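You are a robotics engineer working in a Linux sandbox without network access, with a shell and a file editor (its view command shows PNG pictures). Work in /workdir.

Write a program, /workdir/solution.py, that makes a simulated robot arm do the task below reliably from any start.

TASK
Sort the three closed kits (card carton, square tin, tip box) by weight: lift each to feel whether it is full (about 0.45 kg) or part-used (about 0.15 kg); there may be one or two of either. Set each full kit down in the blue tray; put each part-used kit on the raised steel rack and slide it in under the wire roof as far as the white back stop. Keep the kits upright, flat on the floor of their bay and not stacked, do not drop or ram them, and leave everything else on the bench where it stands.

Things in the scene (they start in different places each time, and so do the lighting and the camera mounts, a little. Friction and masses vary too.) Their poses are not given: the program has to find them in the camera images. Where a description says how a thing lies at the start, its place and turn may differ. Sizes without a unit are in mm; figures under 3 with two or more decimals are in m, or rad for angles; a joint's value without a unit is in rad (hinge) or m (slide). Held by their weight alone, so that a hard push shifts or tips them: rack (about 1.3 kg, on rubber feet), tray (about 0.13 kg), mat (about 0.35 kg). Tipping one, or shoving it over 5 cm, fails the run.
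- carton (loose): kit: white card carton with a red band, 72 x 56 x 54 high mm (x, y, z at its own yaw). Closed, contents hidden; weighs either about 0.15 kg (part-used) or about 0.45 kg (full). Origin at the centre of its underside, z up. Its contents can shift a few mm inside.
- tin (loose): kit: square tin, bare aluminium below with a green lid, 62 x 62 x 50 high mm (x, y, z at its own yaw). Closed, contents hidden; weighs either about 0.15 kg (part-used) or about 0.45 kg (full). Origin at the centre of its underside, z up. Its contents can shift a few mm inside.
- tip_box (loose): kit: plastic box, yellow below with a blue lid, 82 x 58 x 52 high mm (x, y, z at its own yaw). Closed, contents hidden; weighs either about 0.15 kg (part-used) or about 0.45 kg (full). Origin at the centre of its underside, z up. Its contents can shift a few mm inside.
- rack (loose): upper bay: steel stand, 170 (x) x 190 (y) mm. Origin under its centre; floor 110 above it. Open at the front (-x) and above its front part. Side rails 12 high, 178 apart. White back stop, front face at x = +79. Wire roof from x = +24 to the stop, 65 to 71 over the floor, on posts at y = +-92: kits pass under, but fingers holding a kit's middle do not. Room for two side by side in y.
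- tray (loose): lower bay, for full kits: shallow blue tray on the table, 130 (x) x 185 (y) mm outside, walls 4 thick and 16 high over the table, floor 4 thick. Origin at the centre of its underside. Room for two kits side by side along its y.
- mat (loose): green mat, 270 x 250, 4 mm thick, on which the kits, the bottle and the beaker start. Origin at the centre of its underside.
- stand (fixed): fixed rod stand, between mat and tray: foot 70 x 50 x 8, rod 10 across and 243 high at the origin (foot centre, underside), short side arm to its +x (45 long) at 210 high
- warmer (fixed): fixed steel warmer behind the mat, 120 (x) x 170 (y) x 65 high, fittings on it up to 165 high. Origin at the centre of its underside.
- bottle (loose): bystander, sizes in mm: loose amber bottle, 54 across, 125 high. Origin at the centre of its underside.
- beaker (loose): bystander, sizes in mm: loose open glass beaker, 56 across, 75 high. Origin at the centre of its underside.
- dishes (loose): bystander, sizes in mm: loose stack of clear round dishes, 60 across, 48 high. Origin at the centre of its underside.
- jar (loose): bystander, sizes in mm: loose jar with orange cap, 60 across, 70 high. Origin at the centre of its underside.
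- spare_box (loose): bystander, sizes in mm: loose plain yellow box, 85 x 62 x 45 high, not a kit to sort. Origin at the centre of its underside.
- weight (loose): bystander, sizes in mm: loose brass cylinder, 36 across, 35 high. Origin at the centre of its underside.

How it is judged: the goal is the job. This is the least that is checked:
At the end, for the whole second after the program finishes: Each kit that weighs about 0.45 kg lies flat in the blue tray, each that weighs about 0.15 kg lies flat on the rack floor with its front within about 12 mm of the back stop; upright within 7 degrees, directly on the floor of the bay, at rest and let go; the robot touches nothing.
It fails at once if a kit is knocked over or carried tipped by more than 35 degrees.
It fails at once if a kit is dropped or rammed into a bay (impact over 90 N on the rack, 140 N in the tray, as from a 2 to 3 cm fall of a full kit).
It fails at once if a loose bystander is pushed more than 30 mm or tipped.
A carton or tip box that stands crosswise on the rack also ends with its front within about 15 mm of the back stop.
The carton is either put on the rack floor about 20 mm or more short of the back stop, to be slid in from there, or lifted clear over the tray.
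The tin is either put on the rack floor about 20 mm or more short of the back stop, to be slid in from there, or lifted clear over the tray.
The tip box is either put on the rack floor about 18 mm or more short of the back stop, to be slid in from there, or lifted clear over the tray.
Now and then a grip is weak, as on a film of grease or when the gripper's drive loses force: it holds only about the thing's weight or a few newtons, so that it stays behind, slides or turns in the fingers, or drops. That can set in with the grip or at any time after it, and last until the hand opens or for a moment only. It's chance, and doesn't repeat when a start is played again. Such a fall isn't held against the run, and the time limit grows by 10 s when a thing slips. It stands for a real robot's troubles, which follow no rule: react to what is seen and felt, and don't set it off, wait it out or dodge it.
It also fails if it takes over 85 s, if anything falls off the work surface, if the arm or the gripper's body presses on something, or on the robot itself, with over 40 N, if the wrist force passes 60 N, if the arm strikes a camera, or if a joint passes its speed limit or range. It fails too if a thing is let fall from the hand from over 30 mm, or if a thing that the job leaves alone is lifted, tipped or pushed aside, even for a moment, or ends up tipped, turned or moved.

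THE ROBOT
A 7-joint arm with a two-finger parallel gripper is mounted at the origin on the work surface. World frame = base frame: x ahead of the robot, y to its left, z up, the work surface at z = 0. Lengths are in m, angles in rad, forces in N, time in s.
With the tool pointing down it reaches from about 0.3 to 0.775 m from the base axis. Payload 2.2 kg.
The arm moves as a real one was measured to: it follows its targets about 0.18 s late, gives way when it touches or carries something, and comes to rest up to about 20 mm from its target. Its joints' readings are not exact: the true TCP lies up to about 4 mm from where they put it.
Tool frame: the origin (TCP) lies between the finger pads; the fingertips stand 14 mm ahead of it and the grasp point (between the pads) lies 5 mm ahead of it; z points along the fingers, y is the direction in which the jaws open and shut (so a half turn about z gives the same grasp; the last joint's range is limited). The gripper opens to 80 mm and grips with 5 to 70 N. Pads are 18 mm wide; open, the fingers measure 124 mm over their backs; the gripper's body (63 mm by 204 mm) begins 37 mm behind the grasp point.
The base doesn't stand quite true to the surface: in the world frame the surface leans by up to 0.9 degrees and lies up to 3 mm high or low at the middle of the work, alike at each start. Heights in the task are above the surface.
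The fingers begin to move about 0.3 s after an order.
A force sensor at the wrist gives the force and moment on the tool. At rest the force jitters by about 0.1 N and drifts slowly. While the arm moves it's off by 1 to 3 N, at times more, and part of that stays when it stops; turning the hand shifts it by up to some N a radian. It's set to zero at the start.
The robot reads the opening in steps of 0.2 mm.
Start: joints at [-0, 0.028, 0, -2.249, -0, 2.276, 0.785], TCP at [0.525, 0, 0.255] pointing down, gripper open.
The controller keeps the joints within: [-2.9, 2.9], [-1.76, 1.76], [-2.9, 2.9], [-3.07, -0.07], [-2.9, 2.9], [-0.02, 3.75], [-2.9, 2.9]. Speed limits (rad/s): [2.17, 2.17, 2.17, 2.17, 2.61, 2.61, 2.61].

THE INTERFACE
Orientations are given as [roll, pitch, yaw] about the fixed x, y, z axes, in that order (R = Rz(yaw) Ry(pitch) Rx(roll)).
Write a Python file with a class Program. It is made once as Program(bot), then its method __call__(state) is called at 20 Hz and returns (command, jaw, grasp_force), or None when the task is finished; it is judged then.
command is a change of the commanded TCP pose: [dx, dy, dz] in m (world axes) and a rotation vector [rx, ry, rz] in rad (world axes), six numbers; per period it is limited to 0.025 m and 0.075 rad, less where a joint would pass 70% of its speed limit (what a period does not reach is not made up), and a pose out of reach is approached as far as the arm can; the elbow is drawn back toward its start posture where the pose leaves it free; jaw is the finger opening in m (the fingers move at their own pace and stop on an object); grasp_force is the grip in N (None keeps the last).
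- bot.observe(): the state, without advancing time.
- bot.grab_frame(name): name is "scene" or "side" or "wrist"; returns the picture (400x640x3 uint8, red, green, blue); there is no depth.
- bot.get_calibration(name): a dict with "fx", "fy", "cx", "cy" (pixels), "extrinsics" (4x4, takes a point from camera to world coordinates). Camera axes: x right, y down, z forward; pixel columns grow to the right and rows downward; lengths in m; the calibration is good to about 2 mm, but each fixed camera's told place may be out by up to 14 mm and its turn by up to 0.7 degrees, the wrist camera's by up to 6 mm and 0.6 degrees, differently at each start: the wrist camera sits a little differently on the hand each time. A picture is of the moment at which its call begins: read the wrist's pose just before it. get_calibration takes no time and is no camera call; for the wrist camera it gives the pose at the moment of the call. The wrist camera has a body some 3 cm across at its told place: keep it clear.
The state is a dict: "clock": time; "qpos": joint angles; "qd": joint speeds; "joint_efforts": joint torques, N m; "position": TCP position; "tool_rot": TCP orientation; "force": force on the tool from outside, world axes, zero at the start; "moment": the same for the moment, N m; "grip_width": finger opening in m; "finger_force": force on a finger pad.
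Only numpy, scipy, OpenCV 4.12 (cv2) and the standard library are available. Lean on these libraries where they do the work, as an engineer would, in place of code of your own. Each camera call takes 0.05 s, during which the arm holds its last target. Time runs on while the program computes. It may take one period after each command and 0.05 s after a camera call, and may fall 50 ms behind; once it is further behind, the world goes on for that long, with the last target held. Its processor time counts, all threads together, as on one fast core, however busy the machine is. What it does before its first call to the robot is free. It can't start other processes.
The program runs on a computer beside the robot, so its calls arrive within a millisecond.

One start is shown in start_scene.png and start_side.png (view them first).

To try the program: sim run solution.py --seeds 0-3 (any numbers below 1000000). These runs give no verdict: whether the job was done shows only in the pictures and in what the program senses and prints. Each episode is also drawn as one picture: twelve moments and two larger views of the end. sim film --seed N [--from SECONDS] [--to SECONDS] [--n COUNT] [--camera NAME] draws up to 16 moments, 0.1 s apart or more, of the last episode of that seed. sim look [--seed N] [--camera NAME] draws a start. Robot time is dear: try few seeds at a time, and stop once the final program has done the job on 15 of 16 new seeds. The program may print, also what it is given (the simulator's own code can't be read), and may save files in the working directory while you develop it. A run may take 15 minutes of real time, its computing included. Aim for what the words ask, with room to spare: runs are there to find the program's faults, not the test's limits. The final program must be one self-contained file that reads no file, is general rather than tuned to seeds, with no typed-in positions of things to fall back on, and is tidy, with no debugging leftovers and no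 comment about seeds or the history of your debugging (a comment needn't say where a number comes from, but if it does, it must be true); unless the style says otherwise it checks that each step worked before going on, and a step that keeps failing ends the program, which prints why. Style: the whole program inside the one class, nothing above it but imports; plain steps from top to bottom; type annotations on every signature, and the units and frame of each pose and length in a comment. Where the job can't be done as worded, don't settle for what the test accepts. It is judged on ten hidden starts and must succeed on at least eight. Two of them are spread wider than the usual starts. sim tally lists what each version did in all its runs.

View /workdir/start_scene.png

View /workdir/start_side.png

```bash
cd /workdir; ls -la; sim --help; sim run --help; sim look --help; sim film --help; nproc; python3 -c "import numpy, scipy, cv2; print(numpy.__version__, scipy.__version__, cv2.__version__)"
```

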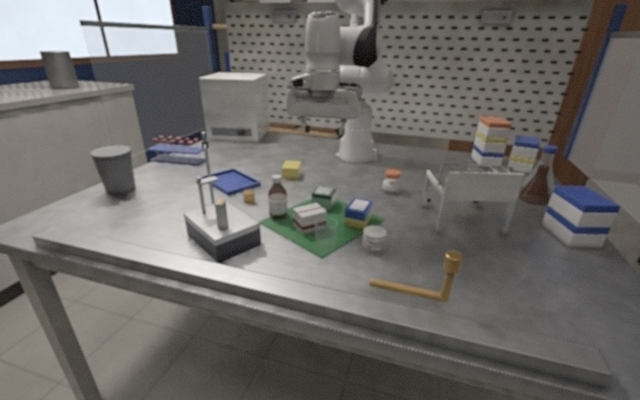

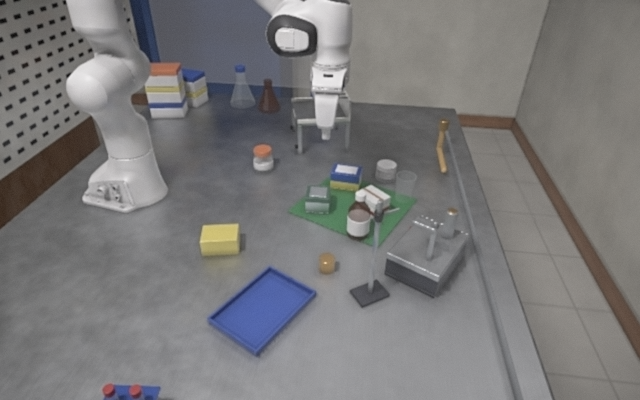

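```text
total 648
drwxr-xr-x  3 agent agent   4096 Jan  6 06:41 .
drwxr-xr-x 23 root  root    4096 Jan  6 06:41 ..
drwxr-xr-x  2 agent agent   4096 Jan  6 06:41 pics
-rw-r--r--  1 agent agent 332232 Jan  1  1970 start_scene.png
-rw-r--r--  1 agent agent 313139 Jan  1  1970 start_side.png
usage: sim [-h] {run,look,film,tally} ...

positional arguments:
  {run,look,film,tally}

options:
  -h, --help            show this help message and exit
usage: sim run [-h] [--seeds SEEDS] [--film] program

positional arguments:
  program

options:
  -h, --help     show this help message and exit
  --seeds SEEDS
  --film
usage: sim look [-h] [--seed SEED] [--camera CAMERA]

options:
  -h, --help       show this help message and exit
  --seed SEED
  --camera CAMERA
usage: sim film [-h] [--seed SEED] [--from START] [--to STOP] [--n N]
                [--camera CAMERA]

options:
  -h, --help       show this help message and exit
  --seed SEED
  --from START
  --to STOP
  --n N
  --camera CAMERA
4
2.3.5 1.16.1 4.12.0
```

```bash
cd /workdir; for s in 0 1 2 3 4 5; do sim look --seed $s; done; sim look --seed 0 --camera wrist; ls -la pics; sim tally
```

```text
picture: /workdir/pics/look_1.png
picture: /workdir/pics/look_2.png
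picture: /workdir/pics/look_3.png
picture: /workdir/pics/look_4.png
picture: /workdir/pics/look_5.png
picture: /workdir/pics/look_6.png
picture: /workdir/pics/look_7.png
total 2264
drwxr-xr-x 2 agent agent   4096 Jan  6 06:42 .
drwxr-xr-x 3 agent agent   4096 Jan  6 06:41 ..
-rw-r--r-- 1 agent agent 321332 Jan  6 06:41 look_1.png
-rw-r--r-- 1 agent agent 327977 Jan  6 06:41 look_2.png
-rw-r--r-- 1 agent agent 324703 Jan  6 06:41 look_3.png
-rw-r--r-- 1 agent agent 327466 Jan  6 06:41 look_4.png
-rw-r--r-- 1 agent agent 322181 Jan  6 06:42 look_5.png
-rw-r--r-- 1 agent agent 327503 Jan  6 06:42 look_6.png
-rw-r--r-- 1 agent agent 347686 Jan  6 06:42 look_7.png
no runs yet
```

```bash
cd /workdir; python3 -c "
import cv2,numpy as np
im=[cv2.imread(f'pics/look_{i}.png') for i in range(1,7)]
print(im[0].shape)
cv2.imwrite('m.png',np.vstack([np.hstack(im[i:i+2]) for i in (0,2,4)]))"
```

View /workdir/m.png

View /workdir/pics/look_7.png

```text
(400, 640, 3)
```

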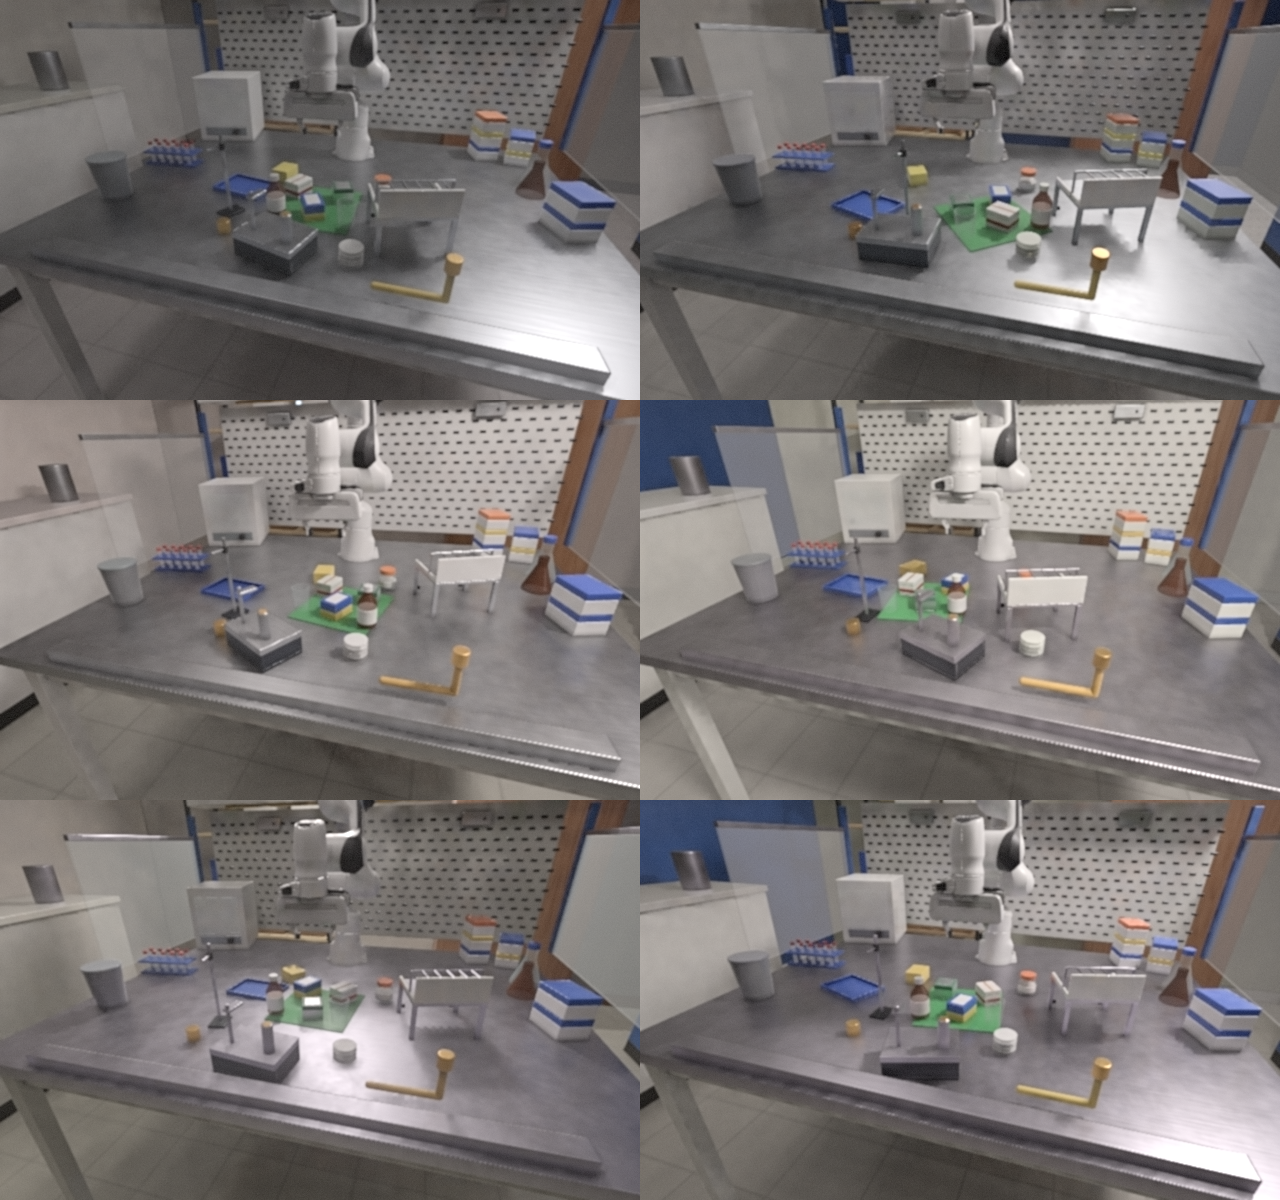

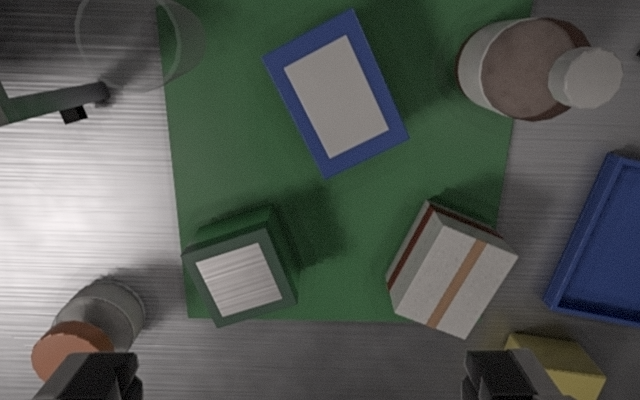

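```bash
cd /workdir; mkdir -p data; cat > probe.py <<'E'
import numpy as np, pickle, time, os
from scipy.spatial.transform import Rotation as R
class Program:
    def __init__(s,bot):
        s.bot=bot; s.g=s.run(); s.log=[]; s.shots=[]
        st=bot.observe(); s.st=st
        print(st)
        for n in ('scene','side','wrist'): print(n,bot.get_calibration(n))
        s.p=np.array(st['position']); s.R=R.from_euler('xyz',st['tool_rot'])
    def __call__(s,st):
        s.st=st; s.log.append((dict(st),s.p.copy(),s.R.as_rotvec()))
        return next(s.g,None)
    def move(s,p,yaw,T):
        p0=s.p.copy(); R0=s.R; R1=R.from_euler('xyz',[np.pi,0,yaw]); rv=(R1*R0.inv()).as_rotvec()
        n=int(T*20)
        for i in range(1,n+1):
            u=i/n; u=u*u*(3-2*u)
            q=p0+(np.array(p)-p0)*u; Rq=R.from_rotvec(rv*u)*R0
            c=np.r_[q-s.p,(Rq*s.R.inv()).as_rotvec()]; s.p=q; s.R=Rq
            yield c,0.08,None
        for i in range(14): yield np.zeros(6),0.08,None
    def shot(s,n):
        st=s.bot.observe(); c=s.bot.get_calibration(n); s.shots.append((n,st,c,s.bot.grab_frame(n)))
    def run(s):
        for n in ('scene','side','wrist'): s.shot(n)
        for p,y in (((.48,0,.40),0),((.45,.25,.40),0),((.45,.35,.33),0),((.45,.30,.33),1.2),((.42,-.3,.40),0)):
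            yield from s.move(p,y,1.6 if p[1]>-.2 else 2.5)
            s.shot('wrist')
            print(p, np.round(s.st['position'],4), np.round(s.st['tool_rot'],3), np.round(s.st['force'],2))
        k=len(os.listdir('/workdir/data'))
        pickle.dump((s.shots,s.log),open(f'/workdir/data/s{time.time_ns()}.pkl','wb'))
E
time sim run probe.py --seeds 0-2; ls data pics
```

```text
seed 0: ran (14.15 s, 0.05 s of it while the program computed)
  peaks (forces smoothed over 0.04 s; joint_speed as a share of its limit): {'wrist_N': 0.8, 'joint_speed': 0.45}
  printed:
    {'clock': 0.0, 'qpos': array([-9.29378778e-05,  3.03496868e-02,  1.04082937e-04, -2.25037337e+00,
           -7.83664742e-08,  2.27659897e+00,  7.85404159e-01]), 'qd': array([-2.40802900e-03, -1.00021499e-03, -2.22072410e-03, -2.66986204e-04,
            1.12789856e-03,  3.39219412e-03,  5.89842578e-05]), 'joint_efforts': array([-2.63777755e-01, -2.97229998e+01, -2.25026623e-01,  2.14196798e+01,
            4.78399137e-01,  2.42780337e+00,  2.94960337e-02]), 'position': array([5.24203378e-01, 6.06305774e-06, 2.52675805e-01]), 'tool_rot': array([-3.14158958e+00,  4.12409034e-03,  4.00827447e-06]), 'force': array([0., 0., 0.]), 'moment': array([-0.00243106, -0.0015725 , -0.00365671]), 'finger_force': 0.0, 'grip_width': 0.08058499999999999}
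    scene {'fx': 333.97764619434514, 'fy': 333.97764619434514, 'cx': 322.7989154833752, 'cy': 200.72395992742443, 'extrinsics': array([[-0.27189677,  0.43189598, -0.85996396,  1.39924963],
           [ 0.96207886,  0.14226597, -0.23273305,  0.25209777],
           [ 0.02182714, -0.8906325 , -0.45419965,  0.51119455],
           [ 0.        ,  0.        ,  0.        ,  1.        ]])}
    side {'fx': 429.69999787490906, 'fy': 429.69999787490906, 'cx': 318.88660348555186, 'cy': 201.01155506030386, 'extrinsics': array([[ 0.99610882,  0.05098352, -0.07188812,  0.60349469],
           [ 0.08804784, -0.5400853 ,  0.83699191, -0.95442696],
           [ 0.00384708, -0.84006461, -0.54247272,  0.65662116],
           [ 0.        ,  0.        ,  0.        ,  1.        ]])}
    wrist {'fx': 445.7523484579353, 'fy': 445.7523484579353, 'cx': 321.475110660704, 'cy': 204.80746941598827, 'extrinsics': array([[ 4.29500174e-04, -9.38854579e-01, -3.44313657e-01,
             5.97240030e-01],
           [-9.99999877e-01, -4.88461179e-04,  8.44982254e-05,
            -7.95951854e-03],
           [-2.47515401e-04,  3.44313579e-01, -9.38854674e-01,
             3.30820647e-01],
           [ 0.00000000e+00,  0.00000000e+00,  0.00000000e+00,
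             1.00000000e+00]])}
    (0.48, 0, 0.4) [0.4829 0.     0.3924] [ 3.142 -0.012 -0.   ] [-0.    0.42 -0.6 ]
    (0.45, 0.25, 0.4) [0.4486 0.2474 0.3948] [-3.139 -0.018  0.018] [-0.38  0.02 -0.4 ]
    (0.45, 0.35, 0.33) [0.4448 0.3463 0.3262] [-3.136  0.011  0.014] [-0.59  0.41 -0.11]
    (0.45, 0.3, 0.33) [0.4543 0.3038 0.3253] [-3.133  0.01   1.18 ] [-6.42 -2.59 -0.05]
    (0.42, -0.3, 0.4) [ 0.4177 -0.298   0.3957] [ 3.124e+00 -1.200e-02 -1.000e-03] [-0.26  0.35 -0.03]
seed 1: ran (14.1 s)
  peaks (forces smoothed over 0.04 s; joint_speed as a share of its limit): {'wrist_N': 0.8, 'joint_speed': 0.45}
  printed:
    {'clock': 0.0, 'qpos': array([-9.03824786e-05,  3.03520287e-02,  1.00519205e-04, -2.25037592e+00,
            6.43502402e-07,  2.27660573e+00,  7.85399108e-01]), 'qd': array([-0.00206231, -0.0001222 ,  0.00228989,  0.00177829,  0.00142467,
            0.00159763,  0.00073632]), 'joint_efforts': array([-2.63220547e-01, -2.97188537e+01, -2.23033415e-01,  2.14246154e+01,
            4.82092481e-01,  2.42939578e+00,  2.94311161e-02]), 'position': array([5.24203580e-01, 5.59843569e-06, 2.52674067e-01]), 'tool_rot': array([-3.14158912e+00,  4.12221669e-03,  7.58385798e-06]), 'force': array([0., 0., 0.]), 'moment': array([ 0.00360847, -0.00825602,  0.00244263]), 'finger_force': 0.0, 'grip_width': 0.08058499999999999}
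    scene {'fx': 333.97764619434514, 'fy': 333.97764619434514, 'cx': 322.7989154833752, 'cy': 200.72395992742443, 'extrinsics': array([[-0.2451321 ,  0.41818105, -0.87466272,  1.40551392],
           [ 0.96928718,  0.12415243, -0.21229351,  0.23342751],
           [ 0.01981438, -0.89983931, -0.43577127,  0.4649932 ],
           [ 0.        ,  0.        ,  0.        ,  1.        ]])}
    side {'fx': 429.69999787490906, 'fy': 429.69999787490906, 'cx': 318.88660348555186, 'cy': 201.01155506030386, 'extrinsics': array([[ 0.99753213,  0.01536699, -0.06850913,  0.60328124],
           [ 0.06541621, -0.55783051,  0.82737286, -0.94106581],
           [-0.02550225, -0.82981262, -0.5574591 ,  0.6721193 ],
           [ 0.        ,  0.        ,  0.        ,  1.        ]])}
    wrist {'fx': 445.7523484579353, 'fy': 445.7523484579353, 'cx': 321.475110660704, 'cy': 204.80746941598827, 'extrinsics': array([[ 4.29500174e-04, -9.38854579e-01, -3.44313657e-01,
             5.97239782e-01],
           [-9.99999877e-01, -4.88461179e-04,  8.44982254e-05,
            -7.95793650e-03],
           [-2.47515401e-04,  3.44313579e-01, -9.38854674e-01,
             3.30816586e-01],
           [ 0.00000000e+00,  0.00000000e+00,  0.00000000e+00,
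             1.00000000e+00]])}
    (0.48, 0, 0.4) [0.4829 0.     0.3924] [ 3.142 -0.012 -0.   ] [ 0.02  0.16 -0.05]
    (0.45, 0.25, 0.4) [0.4486 0.2474 0.3948] [-3.139 -0.018  0.018] [ 0.01  0.35 -0.02]
    (0.45, 0.35, 0.33) [0.4448 0.3463 0.3262] [-3.136  0.011  0.014] [0.49 0.4  0.08]
    (0.45, 0.3, 0.33) [0.4543 0.3038 0.3253] [-3.133  0.01   1.18 ] [ 1.62  4.44 -0.05]
    (0.42, -0.3, 0.4) [ 0.4177 -0.298   0.3957] [ 3.124e+00 -1.200e-02 -1.000e-03] [-0.35  0.34  0.62]
seed 2: ran (14.1 s)
  peaks (forces smoothed over 0.04 s; joint_speed as a share of its limit): {'wrist_N': 0.79, 'joint_speed': 0.45}
  printed:
    {'clock': 0.0, 'qpos': array([-8.69429158e-05,  3.03521162e-02,  1.02162735e-04, -2.25037361e+00,
           -2.13671064e-06,  2.27660778e+00,  7.85400811e-01]), 'qd': array([ 1.42996131e-03,  8.21086783e-04,  1.15410054e-03, -1.99056915e-03,
            1.13281487e-03,  3.91296730e-04,  5.50278262e-06]), 'joint_efforts': array([-2.63852553e-01, -2.97226594e+01, -2.29230173e-01,  2.14196346e+01,
            4.79535021e-01,  2.42808476e+00,  2.50113100e-02]), 'position': array([5.24204903e-01, 7.99029013e-06, 2.52675196e-01]), 'tool_rot': array([-3.14159119e+00,  4.11794871e-03,  1.27667542e-05]), 'force': array([0., 0., 0.]), 'moment': array([ 0.00090878,  0.00474117, -0.00258222]), 'finger_force': 0.0, 'grip_width': 0.08058499999999999}
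    scene {'fx': 333.97764619434514, 'fy': 333.97764619434514, 'cx': 322.7989154833752, 'cy': 200.72395992742443, 'extrinsics': array([[-0.28017511,  0.43241541, -0.85704073,  1.41599915],
           [ 0.95992145,  0.11945094, -0.25353949,  0.26489546],
           [-0.00726006, -0.89372724, -0.44855201,  0.48914768],
           [ 0.        ,  0.        ,  0.        ,  1.        ]])}
    side {'fx': 429.69999787490906, 'fy': 429.69999787490906, 'cx': 318.88660348555186, 'cy': 201.01155506030386, 'extrinsics': array([[ 0.99679345,  0.05946887, -0.0535375 ,  0.60176288],
           [ 0.07801396, -0.5734775 ,  0.81549824, -0.93241087],
           [ 0.01779421, -0.81705998, -0.57627802,  0.6953678 ],
           [ 0.        ,  0.        ,  0.        ,  1.        ]])}
    wrist {'fx': 445.7523484579353, 'fy': 445.7523484579353, 'cx': 321.475110660704, 'cy': 204.80746941598827, 'extrinsics': array([[ 4.29500174e-04, -9.38854579e-01, -3.44313657e-01,
             5.97243075e-01],
           [-9.99999877e-01, -4.88461179e-04,  8.44982254e-05,
            -7.96403347e-03],
           [-2.47515401e-04,  3.44313579e-01, -9.38854674e-01,
             3.30815363e-01],
           [ 0.00000000e+00,  0.00000000e+00,  0.00000000e+00,
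             1.00000000e+00]])}
    (0.48, 0, 0.4) [0.4829 0.     0.3924] [ 3.142 -0.012  0.   ] [ 0.12 -0.08 -0.15]
    (0.45, 0.25, 0.4) [0.4486 0.2474 0.3948] [-3.139 -0.018  0.018] [0.54 0.05 0.25]
    (0.45, 0.35, 0.33) [0.4448 0.3463 0.3262] [-3.136  0.011  0.014] [ 0.04 -0.03  0.1 ]
    (0.45, 0.3, 0.33) [0.4543 0.3038 0.3253] [-3.133  0.01   1.18 ] [-0.08  1.47 -0.12]
    (0.42, -0.3, 0.4) [ 0.4177 -0.298   0.3957] [ 3.124e+00 -1.200e-02 -1.000e-03] [ 0.15 -0.27  0.02]
seed 0 drawn, picture: /workdir/pics/film_3_0.png
seed 1 drawn, picture: /workdir/pics/film_3_1.png
seed 2 drawn, picture: /workdir/pics/film_3_2.png
3 run
data:
s1799217777708503419.pkl
s1799217781195050121.pkl
s1799217782235813980.pkl

pics:
film_3_0.png
film_3_1.png
film_3_2.png
look_1.png
look_2.png
look_3.png
look_4.png
look_5.png
look_6.png
look_7.png

real	0m38.741s
user	0m0.041s
sys	0m0.031s
```

```bash
cd /workdir; python3 -c "
import cv2,numpy as np,pickle,glob
for k,f in enumerate(sorted(glob.glob('data/*.pkl'))):
    sh,log=pickle.load(open(f,'rb'))
    im=[s[3][...,::-1] for s in sh]
    cv2.imwrite(f'm{k}.png',np.vstack([np.hstack(im[i:i+2]) for i in (0,2,4,6)]))"
```

View /workdir/m0.png

View /workdir/m1.png

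View /workdir/m2.png

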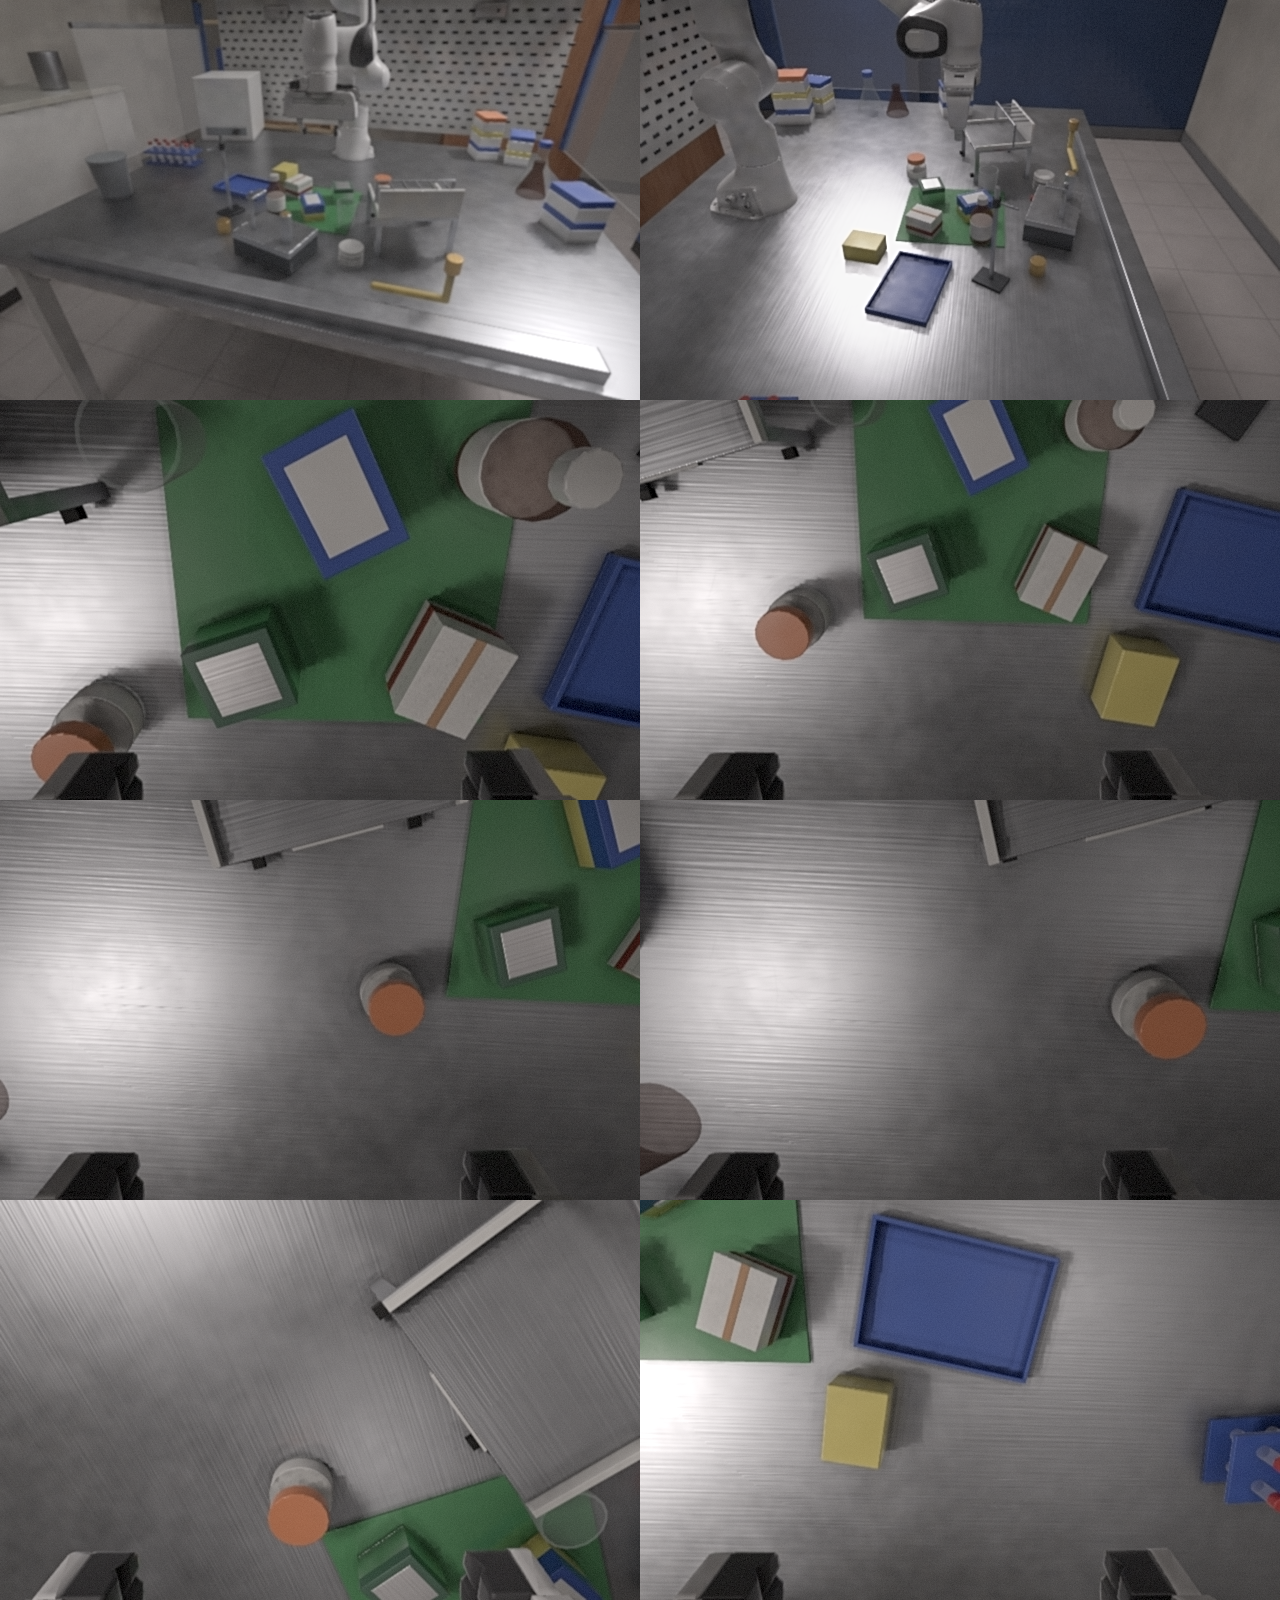

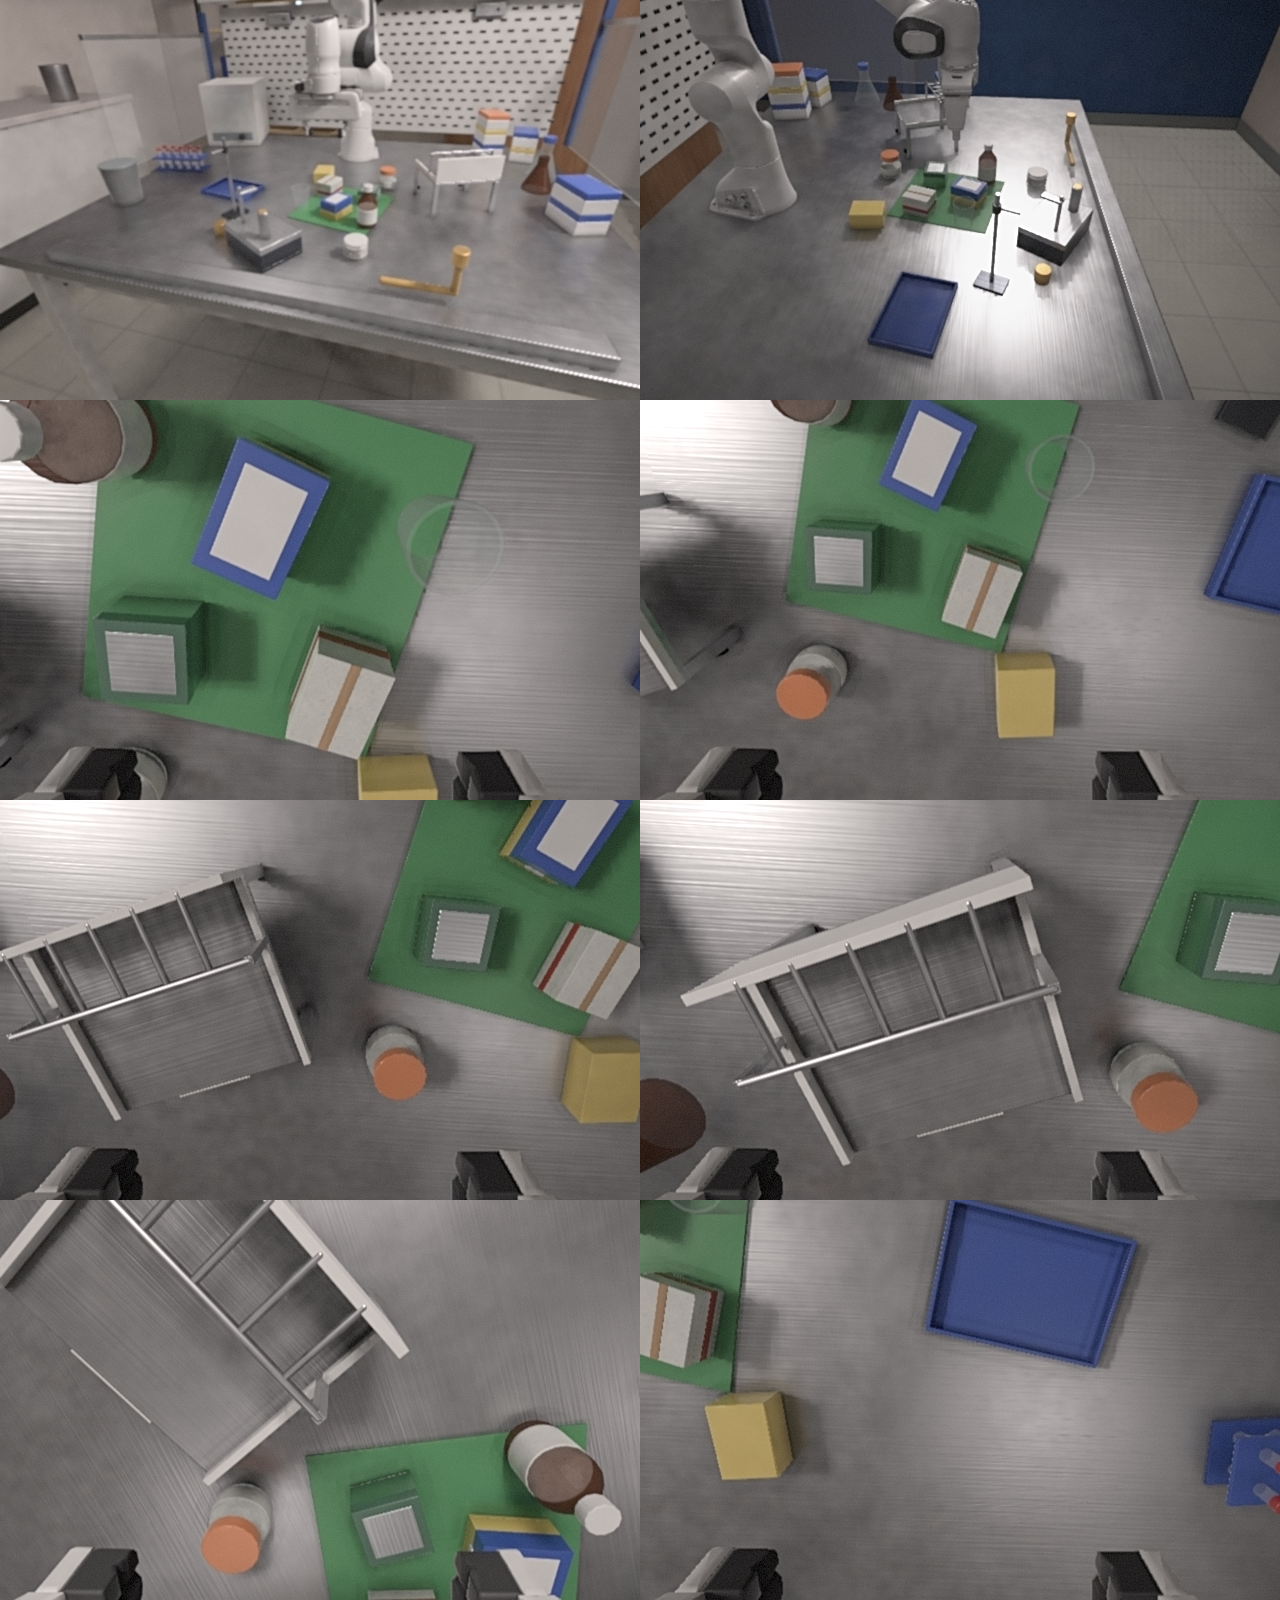

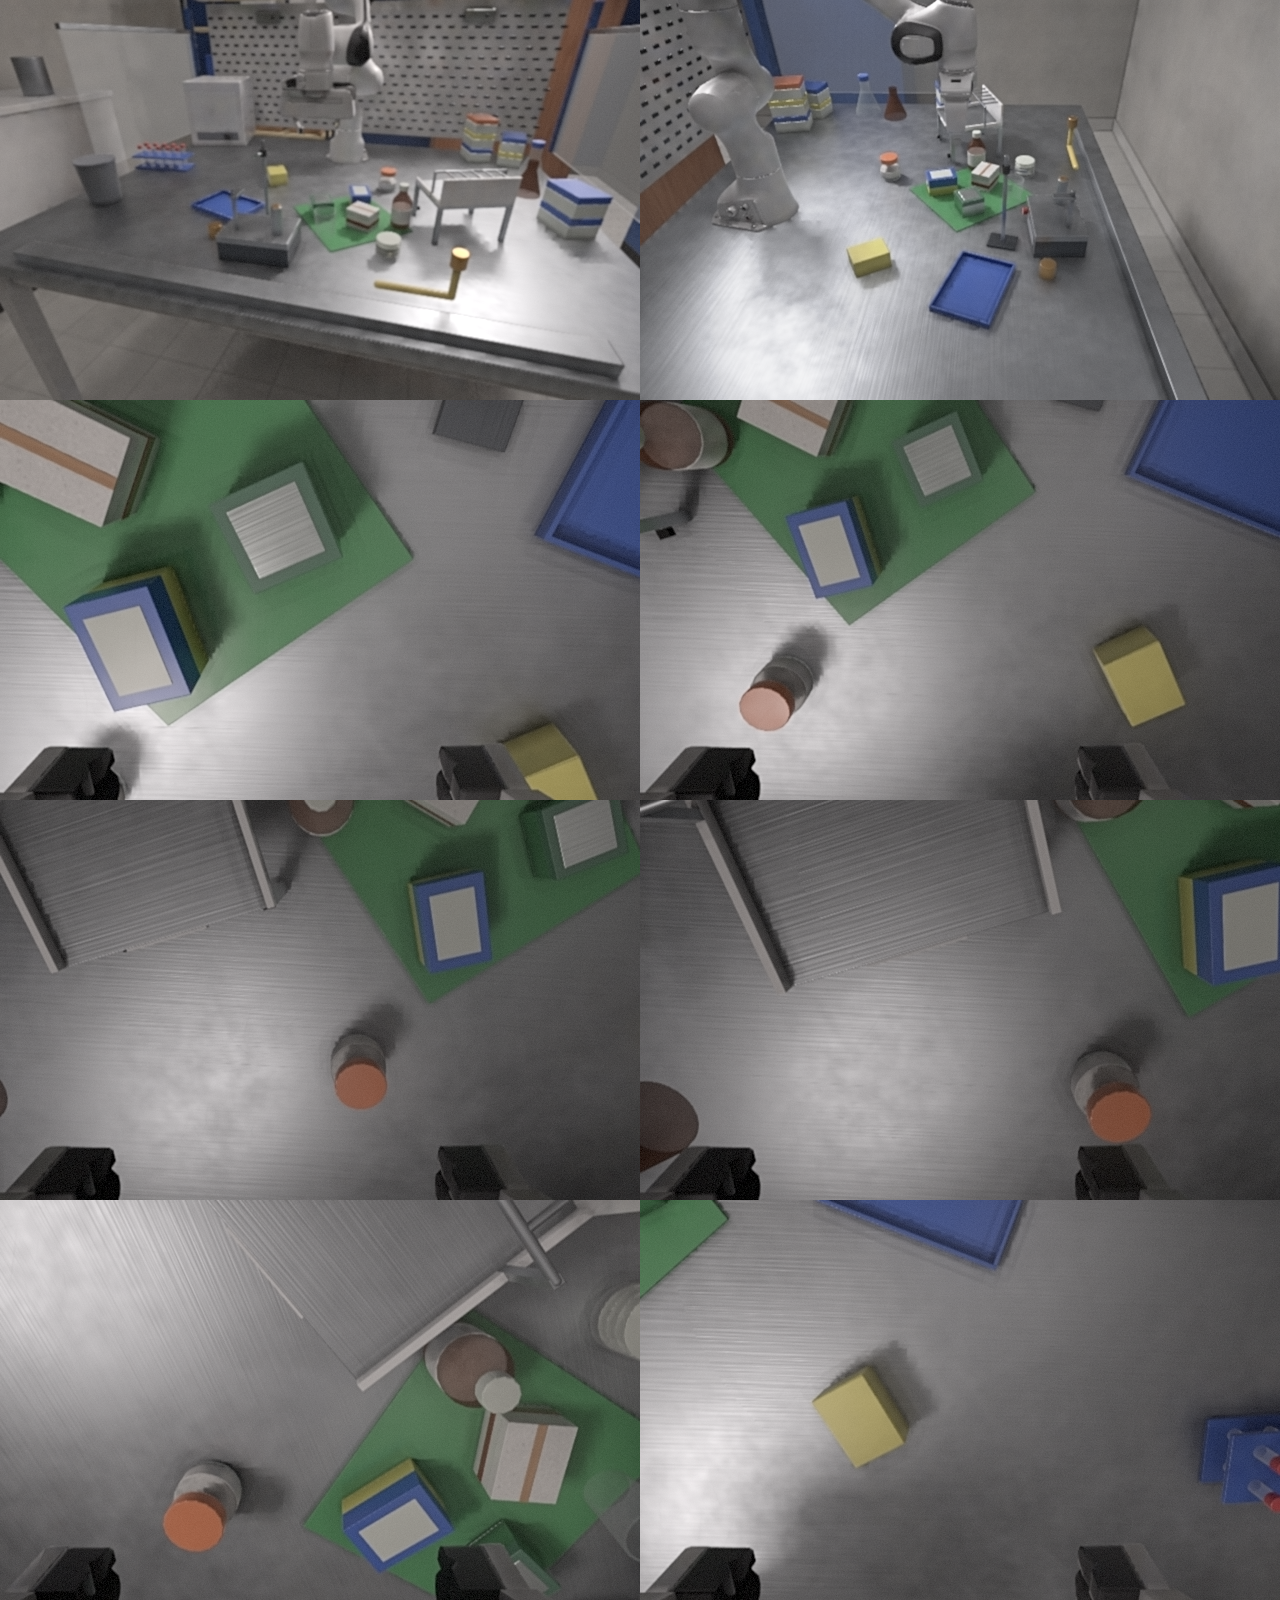

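```bash
cd /workdir; python3 -c "
import cv2,numpy as np,pickle,glob
np.set_printoptions(precision=4,suppress=True,linewidth=200)
fs=sorted(glob.glob('data/*.pkl'))
sh,log=pickle.load(open(fs[0],'rb'))
for st,p,r in log[:100:2]: print(round(st['clock'],2),p,(st['position']-p)*1000,st['force'].round(2),st['tool_rot'])
from scipy.spatial.transform import Rotation as R
for n,st,c,im in sh[2:]:
    T=np.eye(4);T[:3,:3]=R.from_euler('xyz',st['tool_rot']).as_matrix();T[:3,3]=st['position']
    print((np.linalg.inv(T)@c['extrinsics'])[:3].ravel())
rows=[]
for f in fs:
    sh,log=pickle.load(open(f,'rb'))
    for k in (4,6):
      im=sh[k][3][330:,:,::-1]
      rows.append(cv2.resize(np.hstack([im[:,20:170],im[:,420:570]]),None,fx=4,fy=4,interpolation=cv2.INTER_CUBIC))
cv2.imwrite('m.png',(255*(np.vstack(rows)/255.)**.7).astype('u1'))
"; python3 -c "import matplotlib; print('mpl')"
```

View /workdir/m.png

```text
0.0 [0.5242 0.     0.2527] [0. 0. 0.] [0. 0. 0.] [-3.1416  0.0041  0.    ]
0.25 [0.5237 0.     0.2543] [ 0.4983 -0.0037 -1.6523] [-0.06 -0.06  0.01] [-3.1416  0.0041 -0.    ]
0.35 [0.5223 0.     0.259 ] [ 1.8995  0.0008 -6.3316] [0.02 0.1  0.02] [3.1416 0.0041 0.    ]
0.45 [0.5201 0.     0.2663] [  4.0825  -0.0011 -13.587 ] [ 0.06 -0.06  0.01] [-3.1416  0.0041  0.    ]
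0.55 [0.5173 0.     0.2757] [  7.0607  -0.0025 -22.01  ] [-0.11  0.01 -0.97] [-3.1416  0.0022  0.    ]
0.65 [0.514  0.     0.2868] [ 10.0125   0.0018 -28.9323] [ 0.14  0.53 -0.63] [-3.1416 -0.0015  0.    ]
0.75 [0.5102 0.     0.2993] [ 11.3797   0.0044 -33.2919] [-0.59 -0.2  -0.46] [-3.1416 -0.0021  0.    ]
0.85 [0.5062 0.     0.3126] [ 11.7455   0.0034 -35.12  ] [ 0.27 -0.58 -0.28] [-3.1416 -0.0025  0.    ]
0.95 [0.5021 0.     0.3263] [ 11.6862   0.001  -35.179 ] [-0.34 -0.52 -0.72] [ 3.1416 -0.0035  0.    ]
1.05 [0.498  0.     0.3401] [ 11.4283   0.0013 -34.3308] [-0.1   0.26 -0.07] [ 3.1416 -0.0047  0.    ]
1.15 [0.494  0.     0.3534] [ 11.0096   0.0022 -33.068 ] [ 0.29  0.11 -0.22] [ 3.1416 -0.0058  0.    ]
1.25 [0.4903 0.     0.3658] [ 10.4356   0.0044 -31.442 ] [-0.35 -0.    0.06] [ 3.1416 -0.0067  0.    ]
1.35 [0.4869 0.     0.377 ] [  9.7008   0.0034 -29.2861] [-0.48  0.47 -0.85] [ 3.1416 -0.0074  0.    ]
1.45 [0.4841 0.     0.3864] [  8.7806   0.002  -26.4235] [-0.1  -0.46 -0.05] [ 3.1416 -0.0082  0.    ]
1.55 [0.4819 0.     0.3937] [  7.6412   0.0037 -22.7874] [-0.35  0.47  0.15] [ 3.1416 -0.0091  0.    ]
1.65 [0.4805 0.     0.3983] [  6.2794   0.0042 -18.3503] [0.3  0.61 0.42] [ 3.1416 -0.0101  0.    ]
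1.75 [0.48 0.   0.4 ] [  4.7025   0.0061 -13.1343] [-0.02  0.58 -0.26] [ 3.1416 -0.0111  0.    ]
1.85 [0.48 0.   0.4 ] [ 3.4559  0.0021 -8.9545] [ 0.13  0.12 -0.  ] [ 3.1416 -0.0122  0.    ]
1.95 [0.48 0.   0.4 ] [ 3.0286  0.0052 -7.5644] [ 0.19  0.28 -0.13] [ 3.1416 -0.0128  0.    ]
2.05 [0.48 0.   0.4 ] [ 2.9694  0.0023 -7.5682] [ 0.21  0.26 -0.45] [ 3.1416 -0.0126  0.    ]
2.15 [0.48 0.   0.4 ] [ 2.933   0.0044 -7.5831] [ 0.1   0.37 -0.72] [ 3.1416 -0.0124  0.    ]
2.25 [0.48 0.   0.4 ] [ 2.9203  0.0026 -7.5918] [ 0.03  0.4  -0.53] [ 3.1416 -0.0123  0.    ]
2.35 [0.48 0.   0.4 ] [ 2.9153  0.0027 -7.592 ] [ 0.07  0.3  -0.53] [ 3.1416 -0.0123  0.    ]
2.45 [0.48 0.   0.4 ] [ 2.9149  0.0035 -7.5923] [-0.    0.42 -0.6 ] [ 3.1416 -0.0123 -0.    ]
2.6 [0.4797 0.0028 0.4   ] [ 3.2517 -2.8031 -7.5932] [ 0.04  0.35 -0.5 ] [ 3.1416 -0.0123  0.    ]
2.7 [0.4787 0.0107 0.4   ] [  4.183  -10.6071  -7.6013] [ 0.08  0.15 -0.74] [ 3.1416 -0.0122  0.0003]
2.8 [0.4772 0.0231 0.4   ] [  5.5474 -20.7136  -7.6511] [ 0.2  -0.6  -0.72] [ 3.141  -0.0116  0.0048]
2.9 [0.4753 0.0391 0.4   ] [  7.2253 -29.7733  -7.7259] [ 0.26 -1.14  0.03] [ 3.1392 -0.0109  0.0117]
3.0 [0.473 0.058 0.4  ] [  8.9426 -36.1355  -7.8223] [-0.54 -1.6   0.06] [ 3.1361 -0.0102  0.0151]
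3.1 [0.4705 0.0791 0.4   ] [ 10.2963 -39.7564  -7.9308] [0.45 0.38 0.18] [ 3.1337 -0.0101  0.0171]
3.2 [0.4678 0.1017 0.4   ] [ 10.8697 -41.5526  -8.0801] [-0.43 -0.57 -0.27] [ 3.1329 -0.0102  0.0184]
3.3 [0.465 0.125 0.4  ] [ 10.3466 -42.4326  -8.3027] [-0.05 -0.39 -0.61] [ 3.1325 -0.0103  0.0193]
3.4 [0.4622 0.1483 0.4   ] [  8.7155 -42.6907  -8.4086] [-0.81 -0.31  0.2 ] [ 3.132  -0.0108  0.0198]
3.5 [0.4595 0.1709 0.4   ] [  6.3569 -42.2462  -7.6741] [ 0.29  0.66 -1.01] [ 3.1313 -0.0132  0.02  ]
3.6 [0.457 0.192 0.4  ] [  3.542  -40.9421  -6.0928] [-0.95  0.22 -1.22] [ 3.1308 -0.0175  0.0201]
3.7 [0.4547 0.2109 0.4   ] [  1.1137 -38.3786  -4.5499] [-0.49 -0.07  0.19] [ 3.1304 -0.0219  0.0203]
3.8 [0.4528 0.2269 0.4   ] [ -0.534  -34.3652  -3.809 ] [-0.16 -0.01  0.47] [ 3.1304 -0.0247  0.0204]
3.9 [0.4513 0.2393 0.4   ] [ -1.5447 -28.7493  -3.893 ] [-0.23  0.2  -0.83] [ 3.1315 -0.0252  0.0204]
4.0 [0.4503 0.2472 0.4   ] [ -2.1316 -21.5837  -4.4247] [-1.07  1.18 -0.2 ] [ 3.1335 -0.0244  0.0203]
4.1 [0.45 0.25 0.4 ] [ -2.5131 -12.9253  -5.0388] [-0.2   0.41 -0.23] [ 3.1359 -0.023   0.0201]
4.2 [0.45 0.25 0.4 ] [-2.5091 -5.8022 -5.5446] [-0.09  0.54  0.14] [ 3.1381 -0.0216  0.02  ]
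4.3 [0.45 0.25 0.4 ] [-2.0683 -2.7808 -5.8707] [ 0.04  0.28 -0.24] [ 3.1392 -0.0207  0.0201]
4.4 [0.45 0.25 0.4 ] [-1.6253 -2.2282 -5.8958] [-0.47  0.18 -0.49] [ 3.1399 -0.0201  0.0198]
4.5 [0.45 0.25 0.4 ] [-1.3614 -2.5611 -5.659 ] [-0.18 -0.03 -0.4 ] [ 3.1408 -0.0197  0.0191]
4.6 [0.45 0.25 0.4 ] [-1.2487 -2.8012 -5.4225] [-0.17  0.05 -0.23] [-3.1413 -0.0193  0.0186]
4.7 [0.45 0.25 0.4 ] [-1.3043 -2.7774 -5.2942] [-0.41  0.01 -0.2 ] [-3.1403 -0.0189  0.0185]
4.8 [0.45 0.25 0.4 ] [-1.4393 -2.6107 -5.1935] [-0.38  0.02 -0.4 ] [-3.1393 -0.0185  0.0184]
4.95 [0.45   0.2511 0.3992] [-1.6256 -3.4851 -4.2786] [-0.3   0.13 -0.36] [-3.1379 -0.0179  0.0183]
5.05 [0.45   0.2543 0.397 ] [-1.7776 -6.3591 -2.1545] [-0.34 -0.17 -0.19] [-3.1373 -0.0174  0.0181]
5.15 [0.45   0.2592 0.3935] [ -2.3304 -10.0598   0.4831] [-0.9  -0.5  -0.36] [-3.1372 -0.0155  0.0176]
[ 0.0004 -0.9403 -0.3404  0.0727  1.      0.0005 -0.0001  0.008   0.0002 -0.3404  0.9403 -0.0784]
[ 0.0004 -0.9403 -0.3404  0.0727  1.      0.0005 -0.0001  0.008   0.0002 -0.3404  0.9403 -0.0784]
[ 0.0004 -0.9403 -0.3404  0.0727  1.      0.0005 -0.0001  0.008   0.0002 -0.3404  0.9403 -0.0784]
[ 0.0004 -0.9403 -0.3404  0.0727  1.      0.0005 -0.0001  0.008   0.0002 -0.3404  0.9403 -0.0784]
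[ 0.0004 -0.9403 -0.3404  0.0727  1.      0.0005 -0.0001  0.008   0.0002 -0.3404  0.9403 -0.0784]
[ 0.0004 -0.9403 -0.3404  0.0727  1.      0.0005 -0.0001  0.008   0.0002 -0.3404  0.9403 -0.0784]
Traceback (most recent call last):
  File "<string>", line 1, in <module>
    import matplotlib; print('mpl')
    ^^^^^^^^^^^^^^^^^
ModuleNotFoundError: No module named 'matplotlib'
```

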